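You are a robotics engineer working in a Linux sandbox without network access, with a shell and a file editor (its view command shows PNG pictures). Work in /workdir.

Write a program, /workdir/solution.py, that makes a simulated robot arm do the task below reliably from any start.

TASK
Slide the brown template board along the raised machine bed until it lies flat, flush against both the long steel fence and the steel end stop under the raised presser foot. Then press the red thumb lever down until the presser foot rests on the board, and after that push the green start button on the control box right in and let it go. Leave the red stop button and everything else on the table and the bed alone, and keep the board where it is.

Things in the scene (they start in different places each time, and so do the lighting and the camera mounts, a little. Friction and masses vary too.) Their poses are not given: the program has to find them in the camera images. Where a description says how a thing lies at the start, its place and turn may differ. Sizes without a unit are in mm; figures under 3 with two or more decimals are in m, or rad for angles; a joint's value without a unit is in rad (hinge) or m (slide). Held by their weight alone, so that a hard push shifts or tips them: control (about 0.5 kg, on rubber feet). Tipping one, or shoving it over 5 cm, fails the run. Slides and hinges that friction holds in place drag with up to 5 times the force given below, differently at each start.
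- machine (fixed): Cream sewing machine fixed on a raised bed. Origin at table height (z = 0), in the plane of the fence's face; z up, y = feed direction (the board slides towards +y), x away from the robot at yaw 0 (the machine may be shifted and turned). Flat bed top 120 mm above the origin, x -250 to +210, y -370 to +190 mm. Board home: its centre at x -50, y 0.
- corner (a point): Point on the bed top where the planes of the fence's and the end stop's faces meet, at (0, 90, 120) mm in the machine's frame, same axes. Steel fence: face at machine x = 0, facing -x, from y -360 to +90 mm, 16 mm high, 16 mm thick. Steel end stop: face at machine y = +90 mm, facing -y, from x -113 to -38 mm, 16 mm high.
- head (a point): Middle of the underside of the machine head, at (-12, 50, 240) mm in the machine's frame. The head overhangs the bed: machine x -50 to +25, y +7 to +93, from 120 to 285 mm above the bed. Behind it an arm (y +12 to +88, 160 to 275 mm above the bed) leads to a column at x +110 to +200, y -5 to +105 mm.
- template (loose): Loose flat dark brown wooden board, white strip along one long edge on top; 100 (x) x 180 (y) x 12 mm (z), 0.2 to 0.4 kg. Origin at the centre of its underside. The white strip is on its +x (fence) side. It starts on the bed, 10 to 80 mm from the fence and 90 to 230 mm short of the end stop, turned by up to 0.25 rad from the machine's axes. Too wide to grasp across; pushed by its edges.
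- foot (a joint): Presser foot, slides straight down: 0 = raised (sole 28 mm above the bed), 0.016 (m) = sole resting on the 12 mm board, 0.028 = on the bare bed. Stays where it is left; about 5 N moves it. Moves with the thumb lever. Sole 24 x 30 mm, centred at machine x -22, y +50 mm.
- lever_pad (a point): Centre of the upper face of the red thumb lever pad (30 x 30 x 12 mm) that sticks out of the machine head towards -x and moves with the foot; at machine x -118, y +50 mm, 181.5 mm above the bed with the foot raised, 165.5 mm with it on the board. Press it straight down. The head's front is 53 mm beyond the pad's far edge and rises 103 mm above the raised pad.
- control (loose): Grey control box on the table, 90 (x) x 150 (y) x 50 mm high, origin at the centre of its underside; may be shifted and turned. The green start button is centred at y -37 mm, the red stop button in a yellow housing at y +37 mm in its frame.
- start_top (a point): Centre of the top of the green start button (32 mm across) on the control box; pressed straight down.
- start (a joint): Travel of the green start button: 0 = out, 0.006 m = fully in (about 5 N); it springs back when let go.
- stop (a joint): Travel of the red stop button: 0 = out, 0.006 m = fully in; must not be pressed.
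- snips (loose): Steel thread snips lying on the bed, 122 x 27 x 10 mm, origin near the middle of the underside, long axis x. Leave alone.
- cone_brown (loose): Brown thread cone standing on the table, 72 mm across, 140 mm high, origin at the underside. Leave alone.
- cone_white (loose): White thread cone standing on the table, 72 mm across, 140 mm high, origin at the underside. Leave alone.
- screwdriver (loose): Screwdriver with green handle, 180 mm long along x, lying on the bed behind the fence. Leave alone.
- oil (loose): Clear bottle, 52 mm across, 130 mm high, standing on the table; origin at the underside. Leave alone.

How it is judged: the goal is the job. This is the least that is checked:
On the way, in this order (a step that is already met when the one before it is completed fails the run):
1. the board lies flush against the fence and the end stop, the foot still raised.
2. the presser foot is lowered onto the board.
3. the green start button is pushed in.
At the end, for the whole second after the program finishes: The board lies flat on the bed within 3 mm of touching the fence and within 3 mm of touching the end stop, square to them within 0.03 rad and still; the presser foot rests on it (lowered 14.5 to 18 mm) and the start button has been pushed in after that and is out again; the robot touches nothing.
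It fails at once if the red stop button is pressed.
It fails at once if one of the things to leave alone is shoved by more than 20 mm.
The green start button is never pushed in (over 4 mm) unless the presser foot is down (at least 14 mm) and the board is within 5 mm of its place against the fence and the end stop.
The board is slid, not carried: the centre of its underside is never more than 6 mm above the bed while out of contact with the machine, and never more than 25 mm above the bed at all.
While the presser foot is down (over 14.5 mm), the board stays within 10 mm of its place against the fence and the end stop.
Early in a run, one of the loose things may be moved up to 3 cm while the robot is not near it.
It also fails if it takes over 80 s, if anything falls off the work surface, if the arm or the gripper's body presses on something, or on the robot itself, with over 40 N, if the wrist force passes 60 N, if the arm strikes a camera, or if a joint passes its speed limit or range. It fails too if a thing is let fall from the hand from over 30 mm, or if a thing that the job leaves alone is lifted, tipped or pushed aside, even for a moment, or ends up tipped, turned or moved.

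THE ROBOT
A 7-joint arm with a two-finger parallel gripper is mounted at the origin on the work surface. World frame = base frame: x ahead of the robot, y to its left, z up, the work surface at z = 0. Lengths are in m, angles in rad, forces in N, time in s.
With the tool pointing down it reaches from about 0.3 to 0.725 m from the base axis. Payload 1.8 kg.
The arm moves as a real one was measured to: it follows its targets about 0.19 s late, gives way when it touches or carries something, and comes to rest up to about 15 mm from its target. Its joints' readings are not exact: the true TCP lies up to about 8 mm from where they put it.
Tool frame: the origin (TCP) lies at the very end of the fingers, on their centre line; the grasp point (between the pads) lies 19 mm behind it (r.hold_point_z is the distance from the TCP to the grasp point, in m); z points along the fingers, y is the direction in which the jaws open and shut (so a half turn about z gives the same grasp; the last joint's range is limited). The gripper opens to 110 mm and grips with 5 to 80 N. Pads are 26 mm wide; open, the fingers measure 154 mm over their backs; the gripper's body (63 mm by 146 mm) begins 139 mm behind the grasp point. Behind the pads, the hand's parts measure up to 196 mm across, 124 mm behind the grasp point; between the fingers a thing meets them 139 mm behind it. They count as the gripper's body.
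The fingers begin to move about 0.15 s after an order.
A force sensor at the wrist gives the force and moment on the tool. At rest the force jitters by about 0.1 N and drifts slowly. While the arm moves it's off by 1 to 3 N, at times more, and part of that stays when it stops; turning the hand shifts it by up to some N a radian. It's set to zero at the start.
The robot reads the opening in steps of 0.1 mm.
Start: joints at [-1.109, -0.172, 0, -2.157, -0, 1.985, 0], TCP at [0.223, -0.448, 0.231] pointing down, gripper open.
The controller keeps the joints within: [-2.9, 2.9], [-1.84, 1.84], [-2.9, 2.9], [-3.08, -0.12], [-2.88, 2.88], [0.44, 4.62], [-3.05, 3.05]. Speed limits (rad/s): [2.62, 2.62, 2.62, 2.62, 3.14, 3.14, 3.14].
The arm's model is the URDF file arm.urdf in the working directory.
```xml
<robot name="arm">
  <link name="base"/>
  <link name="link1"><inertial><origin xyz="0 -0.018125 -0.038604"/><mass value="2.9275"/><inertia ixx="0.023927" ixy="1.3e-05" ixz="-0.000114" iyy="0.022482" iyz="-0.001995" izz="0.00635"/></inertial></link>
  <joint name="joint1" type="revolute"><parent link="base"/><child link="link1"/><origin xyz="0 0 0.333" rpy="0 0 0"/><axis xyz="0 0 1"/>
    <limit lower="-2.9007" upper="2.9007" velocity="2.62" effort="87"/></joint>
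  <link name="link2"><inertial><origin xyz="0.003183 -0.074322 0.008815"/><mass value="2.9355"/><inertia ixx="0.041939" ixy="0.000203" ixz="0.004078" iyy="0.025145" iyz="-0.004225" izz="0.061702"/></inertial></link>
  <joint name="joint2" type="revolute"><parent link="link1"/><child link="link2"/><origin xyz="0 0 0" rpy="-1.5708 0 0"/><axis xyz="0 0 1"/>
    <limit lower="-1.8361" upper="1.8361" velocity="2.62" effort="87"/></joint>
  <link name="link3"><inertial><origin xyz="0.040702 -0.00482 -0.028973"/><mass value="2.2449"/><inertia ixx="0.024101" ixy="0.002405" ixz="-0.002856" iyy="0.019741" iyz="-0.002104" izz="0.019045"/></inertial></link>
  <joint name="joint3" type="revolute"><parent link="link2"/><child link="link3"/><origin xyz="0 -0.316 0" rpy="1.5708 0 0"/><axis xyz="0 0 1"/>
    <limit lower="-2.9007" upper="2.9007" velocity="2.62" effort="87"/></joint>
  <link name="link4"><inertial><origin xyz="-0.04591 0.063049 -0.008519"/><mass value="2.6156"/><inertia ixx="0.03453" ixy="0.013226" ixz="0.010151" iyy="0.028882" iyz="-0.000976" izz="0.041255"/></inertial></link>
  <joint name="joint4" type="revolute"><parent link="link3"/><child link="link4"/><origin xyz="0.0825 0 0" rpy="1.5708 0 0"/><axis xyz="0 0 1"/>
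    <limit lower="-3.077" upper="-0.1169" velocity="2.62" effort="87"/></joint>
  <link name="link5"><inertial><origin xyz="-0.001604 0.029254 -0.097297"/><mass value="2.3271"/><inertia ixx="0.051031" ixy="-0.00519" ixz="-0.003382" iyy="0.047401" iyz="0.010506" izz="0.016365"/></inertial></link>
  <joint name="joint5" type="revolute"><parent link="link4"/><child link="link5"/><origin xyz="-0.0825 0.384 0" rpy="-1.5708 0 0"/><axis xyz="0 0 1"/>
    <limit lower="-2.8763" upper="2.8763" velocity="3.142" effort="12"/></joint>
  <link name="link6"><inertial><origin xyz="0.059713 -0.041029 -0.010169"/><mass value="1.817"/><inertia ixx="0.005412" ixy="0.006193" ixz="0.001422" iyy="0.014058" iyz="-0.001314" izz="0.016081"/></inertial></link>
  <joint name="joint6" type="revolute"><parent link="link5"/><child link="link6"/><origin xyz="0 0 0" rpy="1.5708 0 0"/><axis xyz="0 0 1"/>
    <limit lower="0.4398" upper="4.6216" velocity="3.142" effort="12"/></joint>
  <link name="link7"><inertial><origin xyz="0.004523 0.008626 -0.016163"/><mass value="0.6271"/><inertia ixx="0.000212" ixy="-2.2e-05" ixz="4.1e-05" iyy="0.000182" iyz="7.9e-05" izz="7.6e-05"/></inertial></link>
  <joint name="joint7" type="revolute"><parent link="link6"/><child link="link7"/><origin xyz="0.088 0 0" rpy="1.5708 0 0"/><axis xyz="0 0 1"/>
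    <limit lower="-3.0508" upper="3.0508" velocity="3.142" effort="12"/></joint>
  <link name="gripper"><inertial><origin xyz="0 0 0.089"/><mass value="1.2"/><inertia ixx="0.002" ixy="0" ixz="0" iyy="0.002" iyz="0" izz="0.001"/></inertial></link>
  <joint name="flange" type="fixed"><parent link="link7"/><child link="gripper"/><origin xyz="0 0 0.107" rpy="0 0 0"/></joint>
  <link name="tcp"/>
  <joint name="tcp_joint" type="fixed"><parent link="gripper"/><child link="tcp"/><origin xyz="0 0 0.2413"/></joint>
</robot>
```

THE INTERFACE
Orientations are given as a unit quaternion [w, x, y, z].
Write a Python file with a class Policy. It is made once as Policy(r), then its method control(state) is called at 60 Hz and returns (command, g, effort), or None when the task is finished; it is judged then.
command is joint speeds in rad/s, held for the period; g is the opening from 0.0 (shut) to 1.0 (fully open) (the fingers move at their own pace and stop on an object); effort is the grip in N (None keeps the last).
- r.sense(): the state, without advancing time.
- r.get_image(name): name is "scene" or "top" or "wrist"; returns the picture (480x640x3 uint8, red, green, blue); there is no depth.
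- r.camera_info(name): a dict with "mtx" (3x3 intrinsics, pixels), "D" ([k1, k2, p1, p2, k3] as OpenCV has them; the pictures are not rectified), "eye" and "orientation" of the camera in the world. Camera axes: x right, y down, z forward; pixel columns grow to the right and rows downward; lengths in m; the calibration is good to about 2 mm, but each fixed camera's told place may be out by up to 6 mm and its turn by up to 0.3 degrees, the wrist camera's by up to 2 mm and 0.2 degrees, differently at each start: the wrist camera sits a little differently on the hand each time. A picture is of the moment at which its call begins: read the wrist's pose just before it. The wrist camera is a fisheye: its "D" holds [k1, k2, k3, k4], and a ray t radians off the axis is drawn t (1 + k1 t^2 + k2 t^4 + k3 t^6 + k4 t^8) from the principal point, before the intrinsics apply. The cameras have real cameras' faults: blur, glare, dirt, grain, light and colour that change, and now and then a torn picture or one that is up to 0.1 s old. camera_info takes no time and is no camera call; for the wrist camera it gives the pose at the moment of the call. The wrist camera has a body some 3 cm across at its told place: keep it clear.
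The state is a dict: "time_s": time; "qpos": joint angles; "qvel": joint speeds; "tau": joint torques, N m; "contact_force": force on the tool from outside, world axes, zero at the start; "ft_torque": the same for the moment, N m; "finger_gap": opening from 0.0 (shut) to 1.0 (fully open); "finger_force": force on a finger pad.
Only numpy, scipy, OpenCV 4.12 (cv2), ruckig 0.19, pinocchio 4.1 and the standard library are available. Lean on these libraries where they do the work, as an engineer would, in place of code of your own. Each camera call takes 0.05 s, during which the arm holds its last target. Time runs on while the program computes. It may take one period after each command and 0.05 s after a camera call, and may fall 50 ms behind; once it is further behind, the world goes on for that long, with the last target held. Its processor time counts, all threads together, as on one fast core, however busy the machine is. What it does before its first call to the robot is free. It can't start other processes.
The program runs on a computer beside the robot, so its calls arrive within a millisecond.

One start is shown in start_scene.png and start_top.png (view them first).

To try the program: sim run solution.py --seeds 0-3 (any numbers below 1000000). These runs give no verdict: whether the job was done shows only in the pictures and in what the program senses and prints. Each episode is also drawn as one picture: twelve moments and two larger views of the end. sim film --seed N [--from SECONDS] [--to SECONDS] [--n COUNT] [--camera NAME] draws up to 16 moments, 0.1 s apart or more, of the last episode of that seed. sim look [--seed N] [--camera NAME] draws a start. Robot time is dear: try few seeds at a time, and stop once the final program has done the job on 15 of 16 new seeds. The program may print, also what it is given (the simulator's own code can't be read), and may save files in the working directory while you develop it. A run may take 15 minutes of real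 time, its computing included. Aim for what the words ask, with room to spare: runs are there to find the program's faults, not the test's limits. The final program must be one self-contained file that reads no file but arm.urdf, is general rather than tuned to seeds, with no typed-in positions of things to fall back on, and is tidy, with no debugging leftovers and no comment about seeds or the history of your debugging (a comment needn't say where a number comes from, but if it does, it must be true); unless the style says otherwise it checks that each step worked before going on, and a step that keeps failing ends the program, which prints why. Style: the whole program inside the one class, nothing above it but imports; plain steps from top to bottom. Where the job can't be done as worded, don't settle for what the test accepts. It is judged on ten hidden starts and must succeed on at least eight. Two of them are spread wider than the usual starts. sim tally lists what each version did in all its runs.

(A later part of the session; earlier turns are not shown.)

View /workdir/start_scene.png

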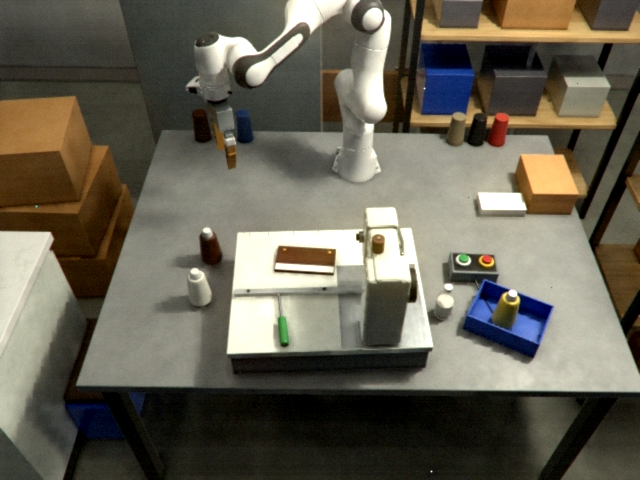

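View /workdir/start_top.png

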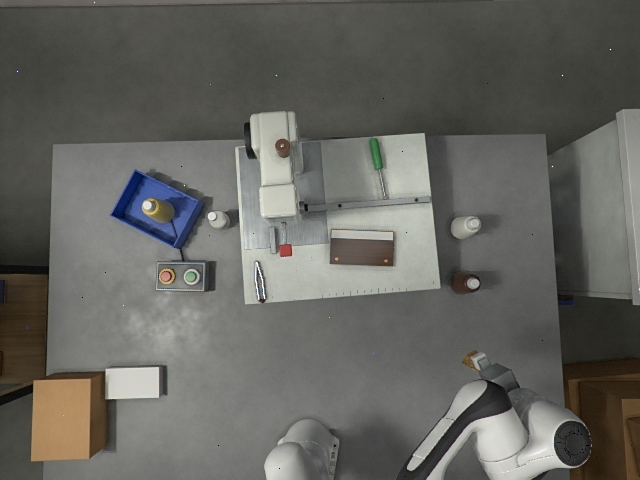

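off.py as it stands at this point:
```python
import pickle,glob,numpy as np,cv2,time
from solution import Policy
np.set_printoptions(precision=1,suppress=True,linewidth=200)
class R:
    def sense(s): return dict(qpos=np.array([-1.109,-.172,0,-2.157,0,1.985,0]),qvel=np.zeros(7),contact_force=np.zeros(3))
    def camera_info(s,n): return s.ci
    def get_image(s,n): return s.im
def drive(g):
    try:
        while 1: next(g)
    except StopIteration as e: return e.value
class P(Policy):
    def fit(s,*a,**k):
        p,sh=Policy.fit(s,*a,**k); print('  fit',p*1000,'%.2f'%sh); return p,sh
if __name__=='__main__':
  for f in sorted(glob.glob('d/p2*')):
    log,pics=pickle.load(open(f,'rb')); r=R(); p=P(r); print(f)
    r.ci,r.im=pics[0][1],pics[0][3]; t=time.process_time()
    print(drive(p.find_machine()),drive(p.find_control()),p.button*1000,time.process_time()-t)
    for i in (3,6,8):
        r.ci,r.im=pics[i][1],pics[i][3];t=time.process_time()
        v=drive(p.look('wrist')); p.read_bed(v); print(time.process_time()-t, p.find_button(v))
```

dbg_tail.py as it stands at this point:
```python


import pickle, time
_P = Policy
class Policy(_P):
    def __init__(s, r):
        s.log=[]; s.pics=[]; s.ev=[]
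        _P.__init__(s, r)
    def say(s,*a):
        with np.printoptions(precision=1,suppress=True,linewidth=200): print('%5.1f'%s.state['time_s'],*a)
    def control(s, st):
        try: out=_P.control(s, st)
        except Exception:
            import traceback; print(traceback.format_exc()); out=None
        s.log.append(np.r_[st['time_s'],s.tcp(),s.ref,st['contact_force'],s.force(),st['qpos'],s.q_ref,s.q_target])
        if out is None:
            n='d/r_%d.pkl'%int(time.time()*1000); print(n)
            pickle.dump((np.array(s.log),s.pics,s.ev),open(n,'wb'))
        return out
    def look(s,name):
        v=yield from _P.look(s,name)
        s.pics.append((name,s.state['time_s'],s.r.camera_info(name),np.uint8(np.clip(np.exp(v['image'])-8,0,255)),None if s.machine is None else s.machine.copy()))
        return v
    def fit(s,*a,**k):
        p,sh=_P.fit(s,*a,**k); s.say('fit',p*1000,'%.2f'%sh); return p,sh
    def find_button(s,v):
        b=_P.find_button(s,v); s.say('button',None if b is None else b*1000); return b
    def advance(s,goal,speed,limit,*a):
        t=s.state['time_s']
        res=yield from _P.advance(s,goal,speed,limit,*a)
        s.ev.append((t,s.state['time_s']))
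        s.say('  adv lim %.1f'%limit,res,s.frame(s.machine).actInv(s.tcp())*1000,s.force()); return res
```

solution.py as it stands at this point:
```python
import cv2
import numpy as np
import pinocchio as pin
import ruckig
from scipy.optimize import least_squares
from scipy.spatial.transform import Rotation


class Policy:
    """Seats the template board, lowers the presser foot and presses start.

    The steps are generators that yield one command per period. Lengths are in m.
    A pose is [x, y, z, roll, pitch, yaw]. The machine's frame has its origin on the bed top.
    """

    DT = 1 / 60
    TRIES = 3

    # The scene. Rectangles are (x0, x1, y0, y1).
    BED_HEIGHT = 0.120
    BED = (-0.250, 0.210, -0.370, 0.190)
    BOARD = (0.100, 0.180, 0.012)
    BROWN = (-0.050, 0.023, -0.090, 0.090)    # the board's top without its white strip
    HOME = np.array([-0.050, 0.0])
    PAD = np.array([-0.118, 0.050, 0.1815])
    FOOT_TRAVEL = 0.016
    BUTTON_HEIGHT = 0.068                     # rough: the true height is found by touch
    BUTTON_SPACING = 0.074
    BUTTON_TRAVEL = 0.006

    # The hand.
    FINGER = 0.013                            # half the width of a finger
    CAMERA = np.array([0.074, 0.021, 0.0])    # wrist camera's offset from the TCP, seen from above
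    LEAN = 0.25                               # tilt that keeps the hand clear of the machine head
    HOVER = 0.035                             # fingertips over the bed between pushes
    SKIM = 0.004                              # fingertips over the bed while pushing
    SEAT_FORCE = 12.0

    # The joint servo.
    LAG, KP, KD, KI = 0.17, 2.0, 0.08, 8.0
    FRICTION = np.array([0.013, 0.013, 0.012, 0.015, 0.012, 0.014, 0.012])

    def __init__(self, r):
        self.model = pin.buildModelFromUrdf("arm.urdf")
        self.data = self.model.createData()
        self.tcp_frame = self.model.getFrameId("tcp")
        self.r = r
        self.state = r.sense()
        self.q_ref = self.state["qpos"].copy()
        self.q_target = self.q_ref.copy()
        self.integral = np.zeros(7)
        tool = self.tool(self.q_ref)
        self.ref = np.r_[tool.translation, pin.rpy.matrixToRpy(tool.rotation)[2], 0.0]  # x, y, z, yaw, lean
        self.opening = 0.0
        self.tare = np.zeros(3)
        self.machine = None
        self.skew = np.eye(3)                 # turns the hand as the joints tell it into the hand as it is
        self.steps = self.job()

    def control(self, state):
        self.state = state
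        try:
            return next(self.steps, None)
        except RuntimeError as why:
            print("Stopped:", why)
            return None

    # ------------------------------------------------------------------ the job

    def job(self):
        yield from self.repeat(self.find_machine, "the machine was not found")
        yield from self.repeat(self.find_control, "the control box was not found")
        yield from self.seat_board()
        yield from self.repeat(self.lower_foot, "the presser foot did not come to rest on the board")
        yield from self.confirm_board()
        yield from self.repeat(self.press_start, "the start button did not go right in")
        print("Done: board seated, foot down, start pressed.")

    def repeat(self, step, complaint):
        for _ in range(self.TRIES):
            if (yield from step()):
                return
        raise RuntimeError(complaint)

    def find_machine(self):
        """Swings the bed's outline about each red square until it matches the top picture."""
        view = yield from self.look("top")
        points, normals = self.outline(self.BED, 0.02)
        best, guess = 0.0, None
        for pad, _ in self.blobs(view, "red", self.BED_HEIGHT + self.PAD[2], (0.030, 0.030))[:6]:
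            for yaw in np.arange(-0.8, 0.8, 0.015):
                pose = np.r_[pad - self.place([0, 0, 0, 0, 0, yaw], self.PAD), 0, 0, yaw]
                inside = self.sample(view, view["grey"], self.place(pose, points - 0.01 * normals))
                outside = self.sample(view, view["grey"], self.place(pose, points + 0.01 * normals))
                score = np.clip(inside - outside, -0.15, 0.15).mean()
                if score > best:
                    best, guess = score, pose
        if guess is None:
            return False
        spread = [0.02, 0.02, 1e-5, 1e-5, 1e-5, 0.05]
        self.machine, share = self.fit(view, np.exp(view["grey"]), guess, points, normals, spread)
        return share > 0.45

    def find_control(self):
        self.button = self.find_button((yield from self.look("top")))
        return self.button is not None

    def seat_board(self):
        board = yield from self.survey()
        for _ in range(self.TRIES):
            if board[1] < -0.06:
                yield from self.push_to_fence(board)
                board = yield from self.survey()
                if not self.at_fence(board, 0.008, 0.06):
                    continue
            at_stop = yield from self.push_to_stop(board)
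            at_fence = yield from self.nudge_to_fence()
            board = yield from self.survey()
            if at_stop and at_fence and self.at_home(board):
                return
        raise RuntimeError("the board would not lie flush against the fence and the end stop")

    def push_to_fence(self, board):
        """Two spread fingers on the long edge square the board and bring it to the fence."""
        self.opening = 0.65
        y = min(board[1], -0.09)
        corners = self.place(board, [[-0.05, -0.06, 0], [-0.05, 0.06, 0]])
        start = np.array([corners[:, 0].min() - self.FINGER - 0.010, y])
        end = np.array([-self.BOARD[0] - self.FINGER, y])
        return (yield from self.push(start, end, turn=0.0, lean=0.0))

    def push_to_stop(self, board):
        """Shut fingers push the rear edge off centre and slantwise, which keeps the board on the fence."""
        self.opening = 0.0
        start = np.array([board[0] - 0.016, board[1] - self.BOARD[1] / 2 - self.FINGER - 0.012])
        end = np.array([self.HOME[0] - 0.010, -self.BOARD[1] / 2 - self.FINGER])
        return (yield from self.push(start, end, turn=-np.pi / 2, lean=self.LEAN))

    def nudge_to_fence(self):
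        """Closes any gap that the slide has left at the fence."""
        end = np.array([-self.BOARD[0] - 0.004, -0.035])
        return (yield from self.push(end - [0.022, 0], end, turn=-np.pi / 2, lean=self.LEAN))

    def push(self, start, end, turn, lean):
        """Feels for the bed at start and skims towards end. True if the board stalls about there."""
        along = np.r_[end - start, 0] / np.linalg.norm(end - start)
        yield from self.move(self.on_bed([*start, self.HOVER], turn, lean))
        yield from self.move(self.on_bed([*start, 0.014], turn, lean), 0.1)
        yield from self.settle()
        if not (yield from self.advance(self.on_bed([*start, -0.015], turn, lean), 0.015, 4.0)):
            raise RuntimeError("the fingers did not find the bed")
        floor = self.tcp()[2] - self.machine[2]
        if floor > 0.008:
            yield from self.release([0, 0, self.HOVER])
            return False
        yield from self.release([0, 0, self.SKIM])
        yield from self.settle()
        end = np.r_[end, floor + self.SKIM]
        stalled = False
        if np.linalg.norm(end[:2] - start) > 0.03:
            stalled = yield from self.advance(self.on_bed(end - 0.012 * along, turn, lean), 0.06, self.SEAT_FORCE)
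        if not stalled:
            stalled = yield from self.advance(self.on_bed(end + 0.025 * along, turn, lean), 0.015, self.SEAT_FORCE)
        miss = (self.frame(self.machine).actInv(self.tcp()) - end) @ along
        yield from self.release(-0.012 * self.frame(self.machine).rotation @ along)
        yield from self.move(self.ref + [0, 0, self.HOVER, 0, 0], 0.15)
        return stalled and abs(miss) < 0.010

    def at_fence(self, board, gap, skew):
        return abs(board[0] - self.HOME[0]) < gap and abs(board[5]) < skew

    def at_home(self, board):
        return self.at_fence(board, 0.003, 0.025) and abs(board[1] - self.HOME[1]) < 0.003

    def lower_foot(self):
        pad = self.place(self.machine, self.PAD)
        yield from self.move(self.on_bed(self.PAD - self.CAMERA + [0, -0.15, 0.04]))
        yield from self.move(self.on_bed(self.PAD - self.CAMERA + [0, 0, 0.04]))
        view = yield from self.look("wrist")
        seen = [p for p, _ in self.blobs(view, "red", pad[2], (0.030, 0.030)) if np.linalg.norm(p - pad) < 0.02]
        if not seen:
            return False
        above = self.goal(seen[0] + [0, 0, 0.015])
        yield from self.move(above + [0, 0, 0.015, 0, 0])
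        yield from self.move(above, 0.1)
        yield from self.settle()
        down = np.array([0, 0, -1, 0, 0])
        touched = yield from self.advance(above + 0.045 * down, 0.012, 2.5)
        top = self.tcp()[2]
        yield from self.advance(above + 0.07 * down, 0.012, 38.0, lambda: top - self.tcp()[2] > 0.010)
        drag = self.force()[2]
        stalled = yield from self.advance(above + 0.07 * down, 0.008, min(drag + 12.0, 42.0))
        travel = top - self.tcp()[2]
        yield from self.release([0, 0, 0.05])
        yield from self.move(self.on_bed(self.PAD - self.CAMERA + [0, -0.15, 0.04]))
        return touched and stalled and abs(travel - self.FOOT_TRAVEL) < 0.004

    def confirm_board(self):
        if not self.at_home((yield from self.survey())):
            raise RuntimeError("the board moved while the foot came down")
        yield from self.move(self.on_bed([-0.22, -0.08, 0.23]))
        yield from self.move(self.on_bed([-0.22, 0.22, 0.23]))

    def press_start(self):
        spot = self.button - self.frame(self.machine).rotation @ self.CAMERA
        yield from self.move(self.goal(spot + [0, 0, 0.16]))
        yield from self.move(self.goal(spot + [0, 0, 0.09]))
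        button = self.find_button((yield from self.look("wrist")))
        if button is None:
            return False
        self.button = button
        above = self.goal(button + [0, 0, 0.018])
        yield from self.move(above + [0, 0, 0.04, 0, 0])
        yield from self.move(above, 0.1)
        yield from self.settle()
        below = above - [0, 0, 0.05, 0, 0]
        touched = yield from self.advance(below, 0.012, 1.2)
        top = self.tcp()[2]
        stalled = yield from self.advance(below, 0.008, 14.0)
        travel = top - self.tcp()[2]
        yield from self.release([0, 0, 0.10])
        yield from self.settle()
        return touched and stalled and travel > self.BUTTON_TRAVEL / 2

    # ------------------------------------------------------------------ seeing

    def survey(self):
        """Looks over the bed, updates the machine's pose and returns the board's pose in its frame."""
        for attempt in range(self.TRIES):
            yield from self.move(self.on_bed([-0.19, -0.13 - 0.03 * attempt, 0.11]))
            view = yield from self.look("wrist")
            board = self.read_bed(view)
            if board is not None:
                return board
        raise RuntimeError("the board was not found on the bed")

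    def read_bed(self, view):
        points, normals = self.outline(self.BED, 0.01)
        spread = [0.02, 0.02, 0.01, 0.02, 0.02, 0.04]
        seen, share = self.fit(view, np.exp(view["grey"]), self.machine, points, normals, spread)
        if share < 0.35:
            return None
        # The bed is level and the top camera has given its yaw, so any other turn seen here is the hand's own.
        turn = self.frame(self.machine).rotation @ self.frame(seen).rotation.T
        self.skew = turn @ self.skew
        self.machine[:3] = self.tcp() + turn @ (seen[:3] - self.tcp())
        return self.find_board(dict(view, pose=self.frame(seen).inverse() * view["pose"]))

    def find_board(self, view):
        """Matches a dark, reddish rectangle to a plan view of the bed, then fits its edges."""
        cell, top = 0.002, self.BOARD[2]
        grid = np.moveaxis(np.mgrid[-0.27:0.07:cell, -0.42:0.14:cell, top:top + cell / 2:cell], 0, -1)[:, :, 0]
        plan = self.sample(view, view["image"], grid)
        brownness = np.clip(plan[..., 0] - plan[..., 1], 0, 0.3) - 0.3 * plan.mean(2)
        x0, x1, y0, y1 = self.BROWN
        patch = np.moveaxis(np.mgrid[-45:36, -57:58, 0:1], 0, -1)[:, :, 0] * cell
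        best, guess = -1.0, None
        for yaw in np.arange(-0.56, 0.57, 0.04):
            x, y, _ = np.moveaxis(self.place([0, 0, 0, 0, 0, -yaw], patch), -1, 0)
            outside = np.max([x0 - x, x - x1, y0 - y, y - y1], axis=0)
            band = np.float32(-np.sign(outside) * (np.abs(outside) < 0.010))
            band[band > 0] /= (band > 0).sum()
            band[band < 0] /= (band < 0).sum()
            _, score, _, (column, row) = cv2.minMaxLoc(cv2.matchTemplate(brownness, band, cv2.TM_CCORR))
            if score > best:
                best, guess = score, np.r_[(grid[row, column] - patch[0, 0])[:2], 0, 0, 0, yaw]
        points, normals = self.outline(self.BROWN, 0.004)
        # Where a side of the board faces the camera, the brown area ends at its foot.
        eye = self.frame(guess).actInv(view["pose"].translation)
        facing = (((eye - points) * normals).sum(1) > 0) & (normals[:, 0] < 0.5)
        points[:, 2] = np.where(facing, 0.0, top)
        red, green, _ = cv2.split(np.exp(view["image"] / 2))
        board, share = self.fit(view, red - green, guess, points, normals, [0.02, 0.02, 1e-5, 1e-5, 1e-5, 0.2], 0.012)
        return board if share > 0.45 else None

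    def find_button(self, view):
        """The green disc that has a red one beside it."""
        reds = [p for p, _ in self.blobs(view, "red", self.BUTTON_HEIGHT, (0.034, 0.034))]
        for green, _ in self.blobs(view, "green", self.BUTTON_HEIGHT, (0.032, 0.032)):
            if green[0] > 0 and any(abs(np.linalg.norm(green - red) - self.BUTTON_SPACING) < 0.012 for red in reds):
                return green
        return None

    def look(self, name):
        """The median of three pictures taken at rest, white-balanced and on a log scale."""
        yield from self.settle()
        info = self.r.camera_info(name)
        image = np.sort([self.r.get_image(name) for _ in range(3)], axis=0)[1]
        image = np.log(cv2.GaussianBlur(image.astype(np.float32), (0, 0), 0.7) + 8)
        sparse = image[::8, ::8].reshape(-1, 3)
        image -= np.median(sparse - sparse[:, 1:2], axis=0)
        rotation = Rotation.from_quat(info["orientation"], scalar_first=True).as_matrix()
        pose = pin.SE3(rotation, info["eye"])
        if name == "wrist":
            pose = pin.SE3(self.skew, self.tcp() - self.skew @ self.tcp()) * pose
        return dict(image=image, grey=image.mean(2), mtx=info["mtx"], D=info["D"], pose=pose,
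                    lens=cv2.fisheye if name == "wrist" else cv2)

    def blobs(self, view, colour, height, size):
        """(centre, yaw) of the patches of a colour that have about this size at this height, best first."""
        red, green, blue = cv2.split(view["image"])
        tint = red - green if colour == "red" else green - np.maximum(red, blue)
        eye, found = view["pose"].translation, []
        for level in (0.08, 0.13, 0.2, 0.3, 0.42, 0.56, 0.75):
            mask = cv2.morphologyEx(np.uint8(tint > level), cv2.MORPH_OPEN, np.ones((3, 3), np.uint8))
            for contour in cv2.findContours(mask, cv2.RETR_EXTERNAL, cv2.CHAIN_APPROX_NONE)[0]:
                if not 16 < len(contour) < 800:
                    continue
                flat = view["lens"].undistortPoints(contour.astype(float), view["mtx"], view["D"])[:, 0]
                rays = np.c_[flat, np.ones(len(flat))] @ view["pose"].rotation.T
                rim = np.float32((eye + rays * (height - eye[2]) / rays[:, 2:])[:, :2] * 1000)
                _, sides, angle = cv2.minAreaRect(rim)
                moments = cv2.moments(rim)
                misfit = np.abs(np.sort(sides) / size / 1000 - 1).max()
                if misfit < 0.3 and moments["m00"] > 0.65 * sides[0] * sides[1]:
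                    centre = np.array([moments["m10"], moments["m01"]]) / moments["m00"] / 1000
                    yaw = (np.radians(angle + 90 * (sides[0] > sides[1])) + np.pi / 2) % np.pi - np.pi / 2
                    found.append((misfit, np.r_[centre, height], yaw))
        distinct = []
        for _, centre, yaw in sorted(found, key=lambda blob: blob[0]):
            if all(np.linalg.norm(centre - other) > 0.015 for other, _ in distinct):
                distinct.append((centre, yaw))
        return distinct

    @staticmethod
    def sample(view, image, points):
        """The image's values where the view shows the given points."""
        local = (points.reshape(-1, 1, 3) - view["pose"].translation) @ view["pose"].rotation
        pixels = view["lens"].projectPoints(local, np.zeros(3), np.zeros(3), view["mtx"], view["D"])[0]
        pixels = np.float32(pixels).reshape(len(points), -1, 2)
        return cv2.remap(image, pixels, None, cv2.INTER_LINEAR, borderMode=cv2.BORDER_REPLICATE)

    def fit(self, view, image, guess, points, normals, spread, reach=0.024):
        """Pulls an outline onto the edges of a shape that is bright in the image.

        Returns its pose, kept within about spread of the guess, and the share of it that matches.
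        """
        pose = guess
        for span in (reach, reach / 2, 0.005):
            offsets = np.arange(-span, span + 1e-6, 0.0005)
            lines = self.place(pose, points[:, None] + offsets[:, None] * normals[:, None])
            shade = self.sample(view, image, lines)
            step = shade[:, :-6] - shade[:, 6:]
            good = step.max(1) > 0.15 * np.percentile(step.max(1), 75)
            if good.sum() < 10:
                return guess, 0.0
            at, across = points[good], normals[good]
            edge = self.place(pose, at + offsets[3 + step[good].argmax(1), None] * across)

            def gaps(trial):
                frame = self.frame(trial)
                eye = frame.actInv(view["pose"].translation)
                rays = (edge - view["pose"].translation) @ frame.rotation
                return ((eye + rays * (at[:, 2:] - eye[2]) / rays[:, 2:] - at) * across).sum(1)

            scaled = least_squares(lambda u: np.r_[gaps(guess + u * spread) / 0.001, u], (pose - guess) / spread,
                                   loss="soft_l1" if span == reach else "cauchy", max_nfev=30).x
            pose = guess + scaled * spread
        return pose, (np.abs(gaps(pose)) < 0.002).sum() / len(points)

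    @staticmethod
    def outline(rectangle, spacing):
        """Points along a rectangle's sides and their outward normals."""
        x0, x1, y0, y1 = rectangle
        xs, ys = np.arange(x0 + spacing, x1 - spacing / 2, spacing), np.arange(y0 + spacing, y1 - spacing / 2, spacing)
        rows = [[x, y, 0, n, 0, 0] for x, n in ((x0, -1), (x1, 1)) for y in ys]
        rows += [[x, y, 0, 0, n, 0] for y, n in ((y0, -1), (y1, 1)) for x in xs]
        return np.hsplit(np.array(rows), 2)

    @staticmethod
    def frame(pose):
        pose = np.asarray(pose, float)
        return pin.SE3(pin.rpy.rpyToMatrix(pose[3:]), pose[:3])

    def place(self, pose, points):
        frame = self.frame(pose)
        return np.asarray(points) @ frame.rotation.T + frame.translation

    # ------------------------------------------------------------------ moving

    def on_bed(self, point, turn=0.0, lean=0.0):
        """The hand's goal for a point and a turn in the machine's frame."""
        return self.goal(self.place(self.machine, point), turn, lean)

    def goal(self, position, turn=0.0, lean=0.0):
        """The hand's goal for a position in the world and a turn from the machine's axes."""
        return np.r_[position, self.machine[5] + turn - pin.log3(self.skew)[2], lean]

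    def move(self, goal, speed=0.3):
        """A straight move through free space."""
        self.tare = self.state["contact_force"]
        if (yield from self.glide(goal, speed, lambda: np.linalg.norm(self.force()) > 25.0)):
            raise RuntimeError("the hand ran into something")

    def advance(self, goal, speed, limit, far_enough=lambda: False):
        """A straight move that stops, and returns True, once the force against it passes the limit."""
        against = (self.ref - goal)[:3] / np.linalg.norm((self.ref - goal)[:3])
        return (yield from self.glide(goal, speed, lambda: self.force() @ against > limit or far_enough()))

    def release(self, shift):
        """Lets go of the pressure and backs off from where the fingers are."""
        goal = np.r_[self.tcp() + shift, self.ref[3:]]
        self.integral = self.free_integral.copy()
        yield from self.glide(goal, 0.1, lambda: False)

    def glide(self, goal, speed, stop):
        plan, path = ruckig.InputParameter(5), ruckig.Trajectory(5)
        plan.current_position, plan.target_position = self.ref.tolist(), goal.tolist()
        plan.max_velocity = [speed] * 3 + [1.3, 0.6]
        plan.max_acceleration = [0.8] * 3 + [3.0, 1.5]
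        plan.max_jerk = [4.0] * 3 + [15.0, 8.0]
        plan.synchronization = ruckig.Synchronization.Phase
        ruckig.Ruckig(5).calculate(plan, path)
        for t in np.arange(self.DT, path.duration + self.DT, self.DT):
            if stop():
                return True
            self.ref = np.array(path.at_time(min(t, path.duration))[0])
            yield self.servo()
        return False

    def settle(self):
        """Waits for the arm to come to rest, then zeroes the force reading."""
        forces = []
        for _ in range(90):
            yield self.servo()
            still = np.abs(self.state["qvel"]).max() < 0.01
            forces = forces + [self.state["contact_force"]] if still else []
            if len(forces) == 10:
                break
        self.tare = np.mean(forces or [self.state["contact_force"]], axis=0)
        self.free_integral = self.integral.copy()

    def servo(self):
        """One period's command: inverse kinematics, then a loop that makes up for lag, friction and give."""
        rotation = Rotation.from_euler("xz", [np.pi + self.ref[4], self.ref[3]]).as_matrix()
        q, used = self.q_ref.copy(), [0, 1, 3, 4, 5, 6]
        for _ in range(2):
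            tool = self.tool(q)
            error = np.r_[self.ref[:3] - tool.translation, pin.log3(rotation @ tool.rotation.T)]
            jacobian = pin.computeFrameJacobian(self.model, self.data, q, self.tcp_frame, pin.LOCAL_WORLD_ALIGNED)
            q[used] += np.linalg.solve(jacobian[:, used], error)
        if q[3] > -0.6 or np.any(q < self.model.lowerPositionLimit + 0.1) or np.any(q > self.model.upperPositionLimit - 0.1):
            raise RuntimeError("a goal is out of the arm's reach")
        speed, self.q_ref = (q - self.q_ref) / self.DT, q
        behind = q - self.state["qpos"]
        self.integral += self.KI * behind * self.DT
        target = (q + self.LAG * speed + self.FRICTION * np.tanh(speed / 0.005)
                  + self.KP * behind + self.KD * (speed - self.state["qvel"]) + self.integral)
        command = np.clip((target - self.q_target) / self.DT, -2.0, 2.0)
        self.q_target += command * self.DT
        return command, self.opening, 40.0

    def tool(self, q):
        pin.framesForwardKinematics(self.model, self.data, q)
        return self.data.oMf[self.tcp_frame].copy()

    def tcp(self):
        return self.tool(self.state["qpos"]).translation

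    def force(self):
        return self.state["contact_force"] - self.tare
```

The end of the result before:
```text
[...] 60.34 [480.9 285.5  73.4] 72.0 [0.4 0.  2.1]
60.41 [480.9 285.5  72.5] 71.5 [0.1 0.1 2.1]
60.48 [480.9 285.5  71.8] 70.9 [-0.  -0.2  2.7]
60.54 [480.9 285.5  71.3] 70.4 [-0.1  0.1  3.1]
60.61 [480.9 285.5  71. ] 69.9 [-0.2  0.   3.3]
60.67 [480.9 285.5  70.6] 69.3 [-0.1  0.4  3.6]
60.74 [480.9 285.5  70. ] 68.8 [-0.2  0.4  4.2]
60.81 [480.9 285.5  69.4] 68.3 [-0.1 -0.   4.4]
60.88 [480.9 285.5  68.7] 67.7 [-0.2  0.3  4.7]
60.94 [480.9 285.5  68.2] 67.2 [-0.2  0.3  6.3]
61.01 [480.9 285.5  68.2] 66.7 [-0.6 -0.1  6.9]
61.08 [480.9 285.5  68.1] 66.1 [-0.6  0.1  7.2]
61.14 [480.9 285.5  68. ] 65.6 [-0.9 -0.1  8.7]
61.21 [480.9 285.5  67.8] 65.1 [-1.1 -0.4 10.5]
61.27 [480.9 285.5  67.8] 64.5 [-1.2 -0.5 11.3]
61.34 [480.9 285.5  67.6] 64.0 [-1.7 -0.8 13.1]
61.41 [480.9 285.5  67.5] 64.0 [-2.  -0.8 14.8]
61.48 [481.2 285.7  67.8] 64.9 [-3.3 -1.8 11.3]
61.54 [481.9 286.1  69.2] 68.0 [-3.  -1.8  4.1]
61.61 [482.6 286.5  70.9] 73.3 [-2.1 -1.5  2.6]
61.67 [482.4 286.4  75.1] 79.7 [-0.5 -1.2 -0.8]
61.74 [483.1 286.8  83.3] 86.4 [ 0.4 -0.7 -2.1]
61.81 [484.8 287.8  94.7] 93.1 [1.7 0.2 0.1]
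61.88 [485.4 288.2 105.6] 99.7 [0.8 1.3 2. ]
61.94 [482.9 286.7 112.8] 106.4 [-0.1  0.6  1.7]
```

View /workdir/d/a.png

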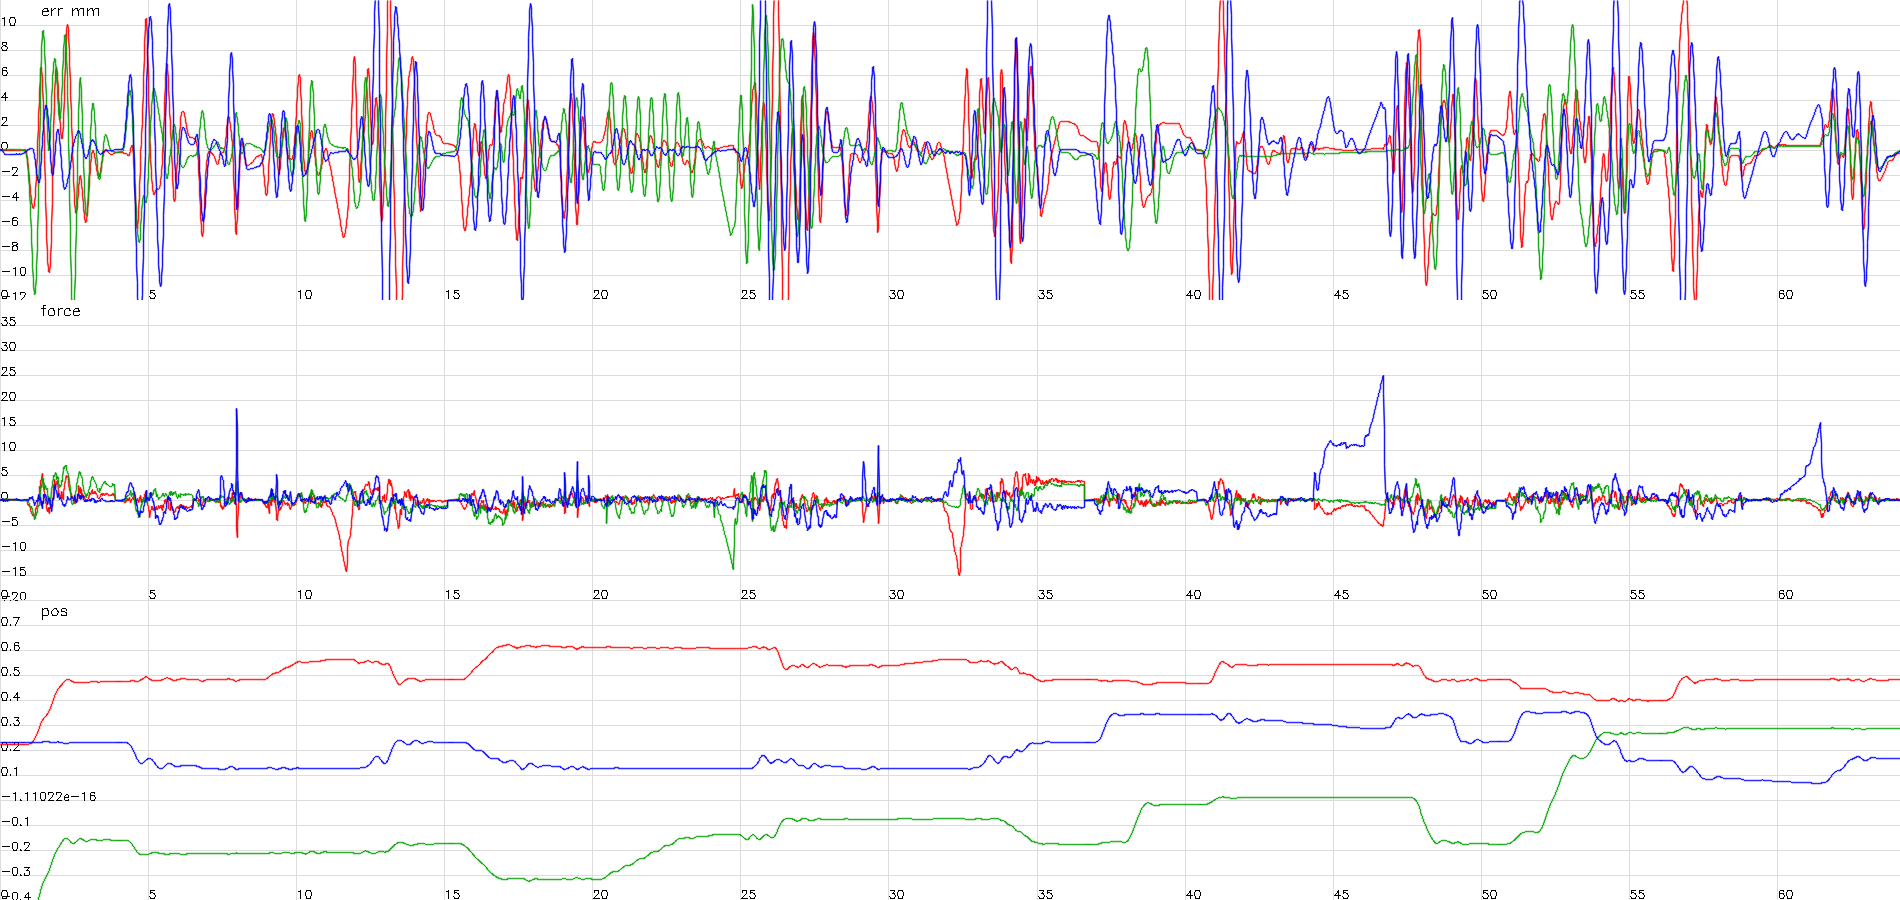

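```bash
cd /workdir; cat > ident2.py <<'E'
import pickle,glob,numpy as np,pinocchio as pin
from scipy.signal import savgol_filter as sg, lfilter
np.set_printoptions(precision=3,suppress=True,linewidth=200)
m=pin.buildModelFromUrdf('arm.urdf');d=m.createData();fr=m.getFrameId('gripper')
L,pics,ev=pickle.load(open(sorted(glob.glob('d/r_*'))[0],'rb'))
t=L[:,0];q=L[:,15:22];u=L[:,29:36];F=L[:,12:15]
v=sg(q,7,3,1,1/60,axis=0);a=sg(q,7,3,2,1/60,axis=0)
ok=np.ones(len(t),bool)
for i in np.where(np.diff(t)>.02)[0]: ok[max(0,i-5):i+15]=0
for x,y in ev: ok[(t>x)&(t<y+.6)]=0
ok[:20]=0
tau=np.array([pin.rnea(m,d,q[i],v[i],a[i]).copy()-pin.computeGeneralizedGravity(m,d,q[i]) for i in range(len(t))])
J=np.array([pin.computeFrameJacobian(m,d,q[i],fr,pin.LOCAL_WORLD_ALIGNED) for i in range(len(t))])
Gt=np.einsum('nki,nkj->nij',J[:,:3],J[:,:3]);Gr=np.einsum('nki,nkj->nij',J[:,3:],J[:,3:])
mv=lambda G,x:np.einsum('nij,nj->ni',G,x)
res=[]
for dl in (1,2,3,4,5):
 for tf in (0,.02,.04,.06,.09):
  al=np.exp(-1/60/tf) if tf else 0
  uf=lfilter([1-al],[1,-al],u-u[0],axis=0)+u[0]
  e=np.roll(uf,dl,0)-q; e=sg(e,7,3,axis=0)
  I=np.eye(7)
  cols=[e*I[j] for j in range(7)]+[-v*I[j] for j in range(7)]+[-np.sign(v)*I[j] for j in range(7)]+[0*v+I[j] for j in range(7)]+[-a*I[j] for j in range(7)]+[mv(Gt,e),mv(Gr,e),-mv(Gt,v),-mv(Gr,v)]
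  sel=ok[:,None]&(np.abs(v)>.03)
  A=np.stack([c[sel] for c in cols],1);b=tau[sel]
  c=np.linalg.lstsq(A,b)[0];r=np.std(A@c-b);res.append((r,dl,tf,c)); print(dl,tf,round(r,3))
r,dl,tf,c=min(res,key=lambda x:x[0]);print(dl,tf,np.std(b));print(c[:35].reshape(5,7),c[35:])
E
python3 ident2.py
```

```text
1 0 0.604
1 0.02 0.552
1 0.04 0.49
1 0.06 0.442
1 0.09 0.387
2 0 0.521
2 0.02 0.461
2 0.04 0.381
2 0.06 0.322
2 0.09 0.3
3 0 0.421
3 0.02 0.341
3 0.04 0.244
3 0.06 0.239
3 0.09 0.364
4 0 0.289
4 0.02 0.204
4 0.04 0.25
4 0.06 0.391
4 0.09 0.573
5 0 0.203
5 0.02 0.299
5 0.04 0.498
5 0.06 0.654
5 0.09 0.806
5 0 2.188301903020205
[[16.841 18.8   14.126 14.948 10.067 21.655  8.348]
 [ 1.952  5.057  4.16   3.598  1.425  1.767  1.045]
 [ 0.548  0.789  0.189  0.592  0.311  0.674  0.304]
 [-0.032  0.634  0.036  0.085 -0.022  0.121 -0.021]
 [-0.078 -0.103 -0.229  0.034 -0.01   0.046  0.033]] [373.022  13.489  37.479   1.765]
```

```bash
cd /workdir; cat > ident3.py <<'E'
import pickle,glob,numpy as np,pinocchio as pin
from scipy.optimize import least_squares
np.set_printoptions(precision=3,suppress=True,linewidth=200)
m=pin.buildModelFromUrdf('arm.urdf');d=m.createData();fr=m.getFrameId('gripper')
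L,pics,ev=pickle.load(open(sorted(glob.glob('d/r_*'))[0],'rb'))
t=L[:,0];q=L[:,15:22];u=L[:,29:36]
M=np.array([(lambda A:np.triu(A)+np.triu(A,1).T)(pin.crba(m,d,x).copy()) for x in q])
J=np.array([pin.computeFrameJacobian(m,d,x,fr,pin.LOCAL_WORLD_ALIGNED) for x in q])
Gt=np.einsum('nki,nkj->nij',J[:,:3],J[:,:3]);Gr=np.einsum('nki,nkj->nij',J[:,3:],J[:,3:])
ok=np.ones(len(t),bool)
for i in np.where(np.diff(t)>.02)[0]: ok[max(0,i-2):i+8]=0
ok&=np.abs(L[:,12:15]).max(1)<7
N=50; S=np.array([i for i in range(20,len(t)-N,25) if ok[i-6:i+N].all()]); print(len(S))
v0=np.gradient(q,axis=0)*60
def sim(p):
    Kq,Dq,f,b,arm=p[:35].reshape(5,7);kt,kr,dt_,dr,dl=p[35:]
    x=q[S].copy();v=v0[S].copy();out=[];h=1/240
    for k in range(N):
        i=S+k
        K=np.diag(Kq)+kt*Gt[i]+kr*Gr[i];D=np.diag(Dq)+dt_*Gt[i]+dr*Gr[i];Mi=M[i]+np.diag(arm)
        for s in range(4):
            w=i+s/4-dl;w0=np.floor(w).astype(int);a=(w-w0)[:,None];uu=u[w0]*(1-a)+u[w0+1]*a
            c=f/np.maximum(np.abs(v),.002)
            A=Mi+h*D+h*c[:,:,None]*np.eye(7)
            v=np.linalg.solve(A,(np.einsum('nij,nj->ni',Mi,v)+h*(np.einsum('nij,nj->ni',K,uu-x)+b))[...,None])[...,0];x=x+h*v
        out.append(x-q[i+1])
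    return np.array(out)
p0=np.r_[[40,30,50,25,35,25,10],[4,6,5,5,3,2,1],[1,1,1,1,.5,.7,.3],np.zeros(7),np.full(7,.1),400,15,37,2,4.]
sc=np.r_[np.full(7,10),np.full(7,2),np.full(7,.5),np.full(7,.5),np.full(7,.2),100,5,10,1,1]
lo=np.full(40,0.);lo[21:28]=-5
r=least_squares(lambda p:np.r_[sim(p)[::3].ravel()*1000,(p-p0)/sc],p0,x_scale=sc,bounds=(lo,np.inf),loss='soft_l1',max_nfev=20,diff_step=None)
print(r.x[:35].reshape(5,7),r.x[35:],sim(p0).std((0,1))*1000,sim(r.x).std((0,1))*1000);np.save('d/par.npy',r.x)
E
time python3 ident3.py
```

```text
103
[[37.266 37.079 71.993 26.601 59.991 30.451  9.228]
 [ 5.891  9.103  8.804  6.425  6.804  2.516  1.165]
 [ 0.8    1.112  0.779  0.875  1.373  0.892  0.36 ]
 [-0.087  0.898  0.065  0.231 -0.06   0.136 -0.019]
 [ 0.088  0.215  0.112  0.098  0.     0.024  0.021]] [416.008  17.134  35.362   2.243   4.958] [5.355 6.606 2.161 5.808 4.709 3.4   8.719] [1.099 2.206 0.739 1.526 0.993 1.919 0.888]

real	0m31.285s
user	0m40.870s
sys	0m0.211s
```

```bash
cd /workdir; python3 - <<'E'
s=open('solution.py').read()
a=s.index("    # The joint servo."); b=s.index("    def __init__")
s=s[:a]+'''    # How the arm follows its targets, fitted to logged moves: a delay, then springs and dampers
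    # at the joints and at the flange, against the joints' friction.
    DELAY = 5                                 # periods
    JOINT_SPRING = np.diag([37.0, 37.0, 70.0, 27.0, 55.0, 30.0, 9.0])
    JOINT_DAMPER = np.diag([5.9, 9.1, 8.8, 6.4, 6.0, 2.5, 1.2])
    FLANGE_SPRING = np.diag([415.0] * 3 + [17.0] * 3)
    FLANGE_DAMPER = np.diag([35.0] * 3 + [2.2] * 3)
    FRICTION = np.array([0.8, 1.1, 0.8, 0.85, 1.0, 0.85, 0.35])
    KP, KI = 0.6, 4.0                         # feedback on the joints' errors

'''+s[b:]
s=s.replace('''        self.q_ref = self.state["qpos"].copy()
        self.q_target = self.q_ref.copy()
''','''        self.q_target = self.state["qpos"].copy()
        self.q_refs = deque([self.state["qpos"].copy()] * (self.DELAY + 1), self.DELAY + 1)
''')
s=s.replace("tool = self.tool(self.q_ref)","tool = self.tool(self.q_target)")
s=s.replace("import cv2\n","from collections import deque\n\nimport cv2\n",1)
s=s.replace('''        self.tcp_frame = self.model.getFrameId("tcp")
''','''        self.tcp_frame, self.flange_frame = self.model.getFrameId("tcp"), self.model.getFrameId("gripper")
''')
a=s.index("    def servo(self):"); b=s.index("    def tool(self, q):")
s=s[:a]+'''    def servo(self):
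        """One period's command: leads the reference by what the motion takes, and corrects what is left."""
        q = self.solve_joints()
        speed = (q - self.q_refs[-1]) / self.DT
        acceleration = (q - 2 * self.q_refs[-1] + self.q_refs[-2]) / self.DT ** 2
        self.q_refs.append(q)
        jacobian = self.jacobian(q, self.flange_frame)
        spring = self.JOINT_SPRING + jacobian.T @ self.FLANGE_SPRING @ jacobian
        damper = self.JOINT_DAMPER + jacobian.T @ self.FLANGE_DAMPER @ jacobian
        torque = (pin.crba(self.model, self.data, q) @ np.clip(acceleration, -4, 4) + damper @ speed
                  + self.FRICTION * np.tanh(speed / 0.003))
        behind = self.q_refs[0] - self.state["qpos"]
        self.integral += self.KI * behind * self.DT
        target = q + np.linalg.solve(spring, torque) + self.KP * behind + self.integral
        command = np.clip((target - self.q_target) / self.DT, -2.0, 2.0)
        self.q_target += command * self.DT
        return command, self.opening, 40.0

    def solve_joints(self):
        """The joint angles for the reference pose, with the third joint left where it is."""
        rotation = Rotation.from_euler("xz", [np.pi + self.ref[4], self.ref[3]]).as_matrix()
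        q, used = self.q_refs[-1].copy(), [0, 1, 3, 4, 5, 6]
        for _ in range(3):
            tool = self.tool(q)
            error = np.r_[self.ref[:3] - tool.translation, pin.log3(rotation @ tool.rotation.T)]
            q[used] += np.linalg.solve(self.jacobian(q, self.tcp_frame)[:, used], error)
        room = np.minimum(q - self.model.lowerPositionLimit, self.model.upperPositionLimit - q)
        if room.min() < 0.1 or q[3] > -0.6:
            raise RuntimeError("a goal is out of the arm's reach")
        return q

    def jacobian(self, q, frame):
        return pin.computeFrameJacobian(self.model, self.data, q, frame, pin.LOCAL_WORLD_ALIGNED)

'''+s[b:]
open('solution.py','w').write(s)
E
sed -i 's/s.q_ref,/s.q_refs[0],/; s/s.tcp(),s.ref,/s.tcp(),s.tool(s.q_refs[0]).translation,s.ref[3:],/' dbg_tail.py
cat > mysim.py <<'E'
from off import *
import pinocchio as pin
par=np.load('d/par.npy')
m=pin.buildModelFromUrdf('arm.urdf');d=m.createData();fr=m.getFrameId('gripper')
def run(kp,ki,fs=1,dl=5,ks=1,delay=5):
    Policy.DELAY=delay
    p=Policy(R()); p.KP,p.KI=kp,ki; p.machine=np.array([.66,0,.12,0,0,0.])
    Kq,Dq,f,b,arm=par[:35].reshape(5,7);kt,kr,dt_,dr,_=par[35:]
    def job():
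        for name,g in [('far',lambda:p.move(p.on_bed([-.19,-.13,.11]))),('set',p.settle),('hov',lambda:p.move(p.on_bed([-.07,-.28,.035],-1.57,.25))),('dn',lambda:p.move(p.on_bed([-.07,-.28,.014],-1.57,.25),.1)),('set',p.settle),
          ('touch',lambda:p.move(p.on_bed([-.07,-.28,0],-1.57,.25),.015)),('up',lambda:p.move(p.on_bed([-.07,-.28,.004],-1.57,.25),.03)),('set',p.settle),('push',lambda:p.move(p.on_bed([-.06,-.11,.004],-1.57,.25),.06)),('slow',lambda:p.move(p.on_bed([-.06,-.09,.004],-1.57,.25),.015)),('bk',lambda:p.move(p.on_bed([-.06,-.1,.004],-1.57,.25),.1)),('lift',lambda:p.move(p.on_bed([-.19,-.13,.11]))),('set',p.settle)]:
            E[name+str(len(E))]=cur=[]
            for c in g(): cur.append(p.tcp()-p.tool(p.q_refs[0]).translation); yield c
    E={};x=p.q_target.copy();v=np.zeros(7);U=[x.copy()]*10;h=1/240
    for c,_,_ in job():
        U.append(U[-1]+c/60)
        J=pin.computeFrameJacobian(m,d,x,fr,pin.LOCAL_WORLD_ALIGNED);Gt=J[:3].T@J[:3];Gr=J[3:].T@J[3:]
        K=ks*(np.diag(Kq)+kt*Gt+kr*Gr);D=np.diag(Dq)+dt_*Gt+dr*Gr;M=pin.crba(m,d,x)+np.diag(arm)
        for s in range(4):
            uu=U[-1-dl]*(1-s/4)+U[-dl]*s/4
            v=np.linalg.solve(M+h*D+h*np.diag(fs*f/np.maximum(abs(v),.002)),M@v+h*(K@(uu-x)+b));x=x+h*v
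        p.state=dict(qpos=x,qvel=v,contact_force=np.zeros(3))
    print(kp,ki,fs,dl,delay,' '.join('%s %.1f/%.1f'%(k,np.linalg.norm(e,axis=1).max()*1e3,np.abs(e)[:,2].max()*1e3)+('(%d)'%len(e) if 'set' in k else '') for k,e in E.items()))
for kp,ki in[(0,2),(.3,3),(.6,3),(.6,4),(1,4),(1,6),(1.5,6)]:
    run(kp,ki);run(kp,ki,.7,4);run(kp,ki,1.3,5,.85);print()
print(pin.crba(m,d,np.ones(7)))
E
python3 mysim.py
```

```text
0 2 1 5 5 far0 4.8/1.4 set1 2.7/0.7(10) hov2 4.0/1.8 dn3 1.6/1.2 set4 1.7/1.1(12) touch5 1.6/1.0 up6 1.2/0.7 set7 0.5/0.3(12) push8 2.0/0.4 slow9 0.6/0.1 bk10 1.5/0.1 lift11 2.1/1.3 set12 1.3/0.2(10)
0 2 0.7 4 5 far0 5.4/1.7 set1 5.5/0.9(60) hov2 2.3/0.8 dn3 2.8/1.0 set4 2.1/1.0(51) touch5 1.5/0.9 up6 2.5/2.0 set7 3.0/2.7(12) push8 2.9/2.5 slow9 0.7/0.1 bk10 2.7/0.6 lift11 3.4/1.8 set12 2.2/1.4(10)
0 2 1.3 5 5 far0 12.0/2.2 set1 9.1/1.2(63) hov2 6.1/1.0 dn3 4.4/3.6 set4 2.7/1.5(14) touch5 1.6/0.3 up6 3.4/3.4 set7 3.6/3.6(11) push8 4.9/3.5 slow9 1.6/0.1 bk10 4.0/0.0 lift11 7.4/5.3 set12 4.3/2.9(13)

0.3 3 1 5 5 far0 4.3/1.4 set1 3.1/0.8(10) hov2 5.6/2.6 dn3 1.8/1.1 set4 2.0/1.2(12) touch5 1.8/1.1 up6 1.6/0.4 set7 0.8/0.3(12) push8 1.7/0.3 slow9 0.8/0.1 bk10 1.8/0.1 lift11 2.2/1.4 set12 1.3/0.1(10)
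0.3 3 0.7 4 5 far0 5.0/1.8 set1 4.2/0.8(71) hov2 3.1/1.8 dn3 2.1/1.0 set4 1.2/0.9(38) touch5 1.0/0.6 up6 2.7/2.1 set7 3.0/2.7(11) push8 2.8/2.7 slow9 0.7/0.1 bk10 2.4/0.6 lift11 3.4/1.8 set12 1.2/0.9(11)
0.3 3 1.3 5 5 far0 10.3/1.8 set1 6.2/2.0(48) hov2 9.0/6.1 dn3 4.1/2.9 set4 1.4/1.2(39) touch5 2.0/1.6 up6 3.5/2.9 set7 3.5/2.9(10) push8 4.7/2.8 slow9 1.4/0.1 bk10 3.6/0.0 lift11 6.1/4.6 set12 3.5/2.0(13)

0.6 3 1 5 5 far0 4.0/1.4 set1 2.5/0.4(10) hov2 4.8/1.9 dn3 1.9/1.8 set4 2.0/1.8(12) touch5 2.0/2.0 up6 0.7/0.4 set7 0.7/0.2(12) push8 1.4/0.2 slow9 0.9/0.2 bk10 1.9/0.2 lift11 2.2/1.2 set12 1.1/0.2(10)
0.6 3 0.7 4 5 far0 4.5/1.7 set1 3.6/1.1(11) hov2 3.3/1.2 dn3 2.0/0.9 set4 1.1/0.8(10) touch5 0.9/0.7 up6 2.4/2.0 set7 2.6/2.4(44) push8 2.4/2.3 slow9 0.6/0.1 bk10 2.2/0.6 lift11 3.1/1.7 set12 1.0/0.9(11)
0.6 3 1.3 5 5 far0 9.4/1.8 set1 5.4/1.8(13) hov2 7.2/4.2 dn3 4.4/4.2 set4 1.6/1.6(16) touch5 2.0/1.8 up6 3.1/2.9 set7 3.2/3.0(10) push8 5.2/2.8 slow9 1.4/0.2 bk10 3.3/0.1 lift11 4.8/4.1 set12 3.1/1.2(12)

0.6 4 1 5 5 far0 3.9/1.4 set1 2.8/0.2(10) hov2 6.3/2.4 dn3 2.7/2.5 set4 2.0/1.7(13) touch5 2.0/1.9 up6 0.9/0.2 set7 1.0/0.6(13) push8 1.3/0.6 slow9 1.0/0.2 bk10 2.0/0.3 lift11 2.5/1.4 set12 1.2/0.4(10)
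0.6 4 0.7 4 5 far0 4.8/2.1 set1 4.0/1.7(41) hov2 3.1/1.7 dn3 1.6/1.0 set4 0.9/0.8(10) touch5 0.9/0.8 up6 2.3/1.9 set7 2.5/2.2(41) push8 2.5/1.9 slow9 0.6/0.1 bk10 2.1/0.6 lift11 3.7/2.1 set12 1.0/0.8(11)
0.6 4 1.3 5 5 far0 9.2/2.0 set1 6.5/2.2(90) hov2 14.7/4.3 dn3 4.2/4.0 set4 2.6/2.0(31) touch5 2.8/1.0 up6 4.4/0.4 set7 4.8/0.1(11) push8 5.7/1.7 slow9 1.3/0.2 bk10 3.2/0.2 lift11 4.9/3.7 set12 3.7/1.0(13)

1 4 1 5 5 far0 3.6/1.4 set1 1.7/0.0(10) hov2 4.2/2.1 dn3 2.3/2.3 set4 2.2/2.2(10) touch5 2.1/2.1 up6 1.2/1.1 set7 1.1/0.9(12) push8 1.6/1.2 slow9 0.7/0.2 bk10 1.6/0.2 lift11 2.6/1.1 set12 0.7/0.1(10)
1 4 0.7 4 5 far0 4.4/1.8 set1 3.5/1.5(28) hov2 3.1/2.0 dn3 1.8/1.3 set4 0.8/0.4(10) touch5 0.8/0.6 up6 2.3/2.1 set7 2.5/2.4(36) push8 2.1/1.7 slow9 0.5/0.1 bk10 2.0/0.6 lift11 3.2/2.0 set12 0.8/0.7(11)
1 4 1.3 5 5 far0 8.3/2.0 set1 4.3/1.4(10) hov2 8.9/4.0 dn3 5.7/5.6 set4 3.7/3.5(17) touch5 3.4/3.3 up6 2.6/1.9 set7 2.6/1.5(13) push8 4.3/0.9 slow9 1.8/0.2 bk10 2.7/0.2 lift11 4.6/3.5 set12 2.6/0.5(10)

1 6 1 5 5 far0 3.8/2.1 set1 2.2/1.1(14) hov2 4.7/2.9 dn3 2.7/2.5 set4 2.4/2.3(27) touch5 2.7/1.6 up6 1.3/0.4 set7 1.0/0.7(13) push8 1.9/1.1 slow9 1.1/0.5 bk10 1.9/0.3 lift11 3.7/1.5 set12 1.5/0.5(19)
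1 6 0.7 4 5 far0 5.4/3.0 set1 4.9/2.5(25) hov2 3.5/1.3 dn3 2.0/1.1 set4 0.7/0.6(10) touch5 0.9/0.8 up6 2.2/1.9 set7 2.4/2.2(33) push8 2.2/1.0 slow9 0.8/0.3 bk10 1.5/0.5 lift11 4.1/2.4 set12 1.1/1.0(11)
1 6 1.3 5 5 far0 8.0/2.5 set1 5.6/0.5(14) hov2 14.6/9.2 dn3 8.2/6.3 set4 6.0/4.5(62) touch5 2.9/1.5 up6 2.5/2.2 set7 2.3/1.7(15) push8 4.2/1.6 slow9 2.1/0.6 bk10 2.4/0.2 lift11 5.8/4.9 set12 5.0/2.2(10)

1.5 6 1 5 5 far0 3.4/2.1 set1 2.2/1.4(24) hov2 5.0/4.7 dn3 4.9/4.7 set4 6.0/4.2(46) touch5 2.5/1.9 up6 2.4/1.3 set7 2.5/1.7(13) push8 10.8/2.4 slow9 14.3/1.3 bk10 14.2/0.7 lift11 43.1/4.4 set12 172.6/3.2(90)
1.5 6 0.7 4 5 far0 4.6/2.1 set1 2.5/1.2(40) hov2 1.9/0.9 dn3 1.4/0.8 set4 0.9/0.8(11) touch5 1.0/0.9 up6 3.0/3.0 set7 3.1/3.1(29) push8 2.4/1.2 slow9 2.7/0.4 bk10 2.6/0.5 lift11 3.0/2.3 set12 0.8/0.6(14)
1.5 6 1.3 5 5 far0 7.3/3.5 set1 2.3/1.5(13) hov2 7.7/7.7 dn3 7.1/6.0 set4 2.6/1.9(21) touch5 2.0/1.7 up6 2.4/2.4 set7 2.4/0.7(14) push8 8.1/2.9 slow9 3.2/0.9 bk10 2.9/0.2 lift11 7.6/5.1 set12 3.3/2.7(24)

[[ 1.2  0.4 -0.2 -0.6 -0.1 -0.1 -0. ]
 [ 0.4  2.1  0.5 -0.6 -0.2 -0.   0. ]
 [-0.2  0.5  0.5  0.1 -0.   0.1  0. ]
 [-0.6 -0.6  0.1  0.9  0.1  0.   0. ]
 [-0.1 -0.2 -0.   0.1  0.1  0.  -0. ]
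 [-0.1 -0.   0.1  0.   0.   0.1  0. ]
 [-0.   0.   0.   0.  -0.   0.   0. ]]
```

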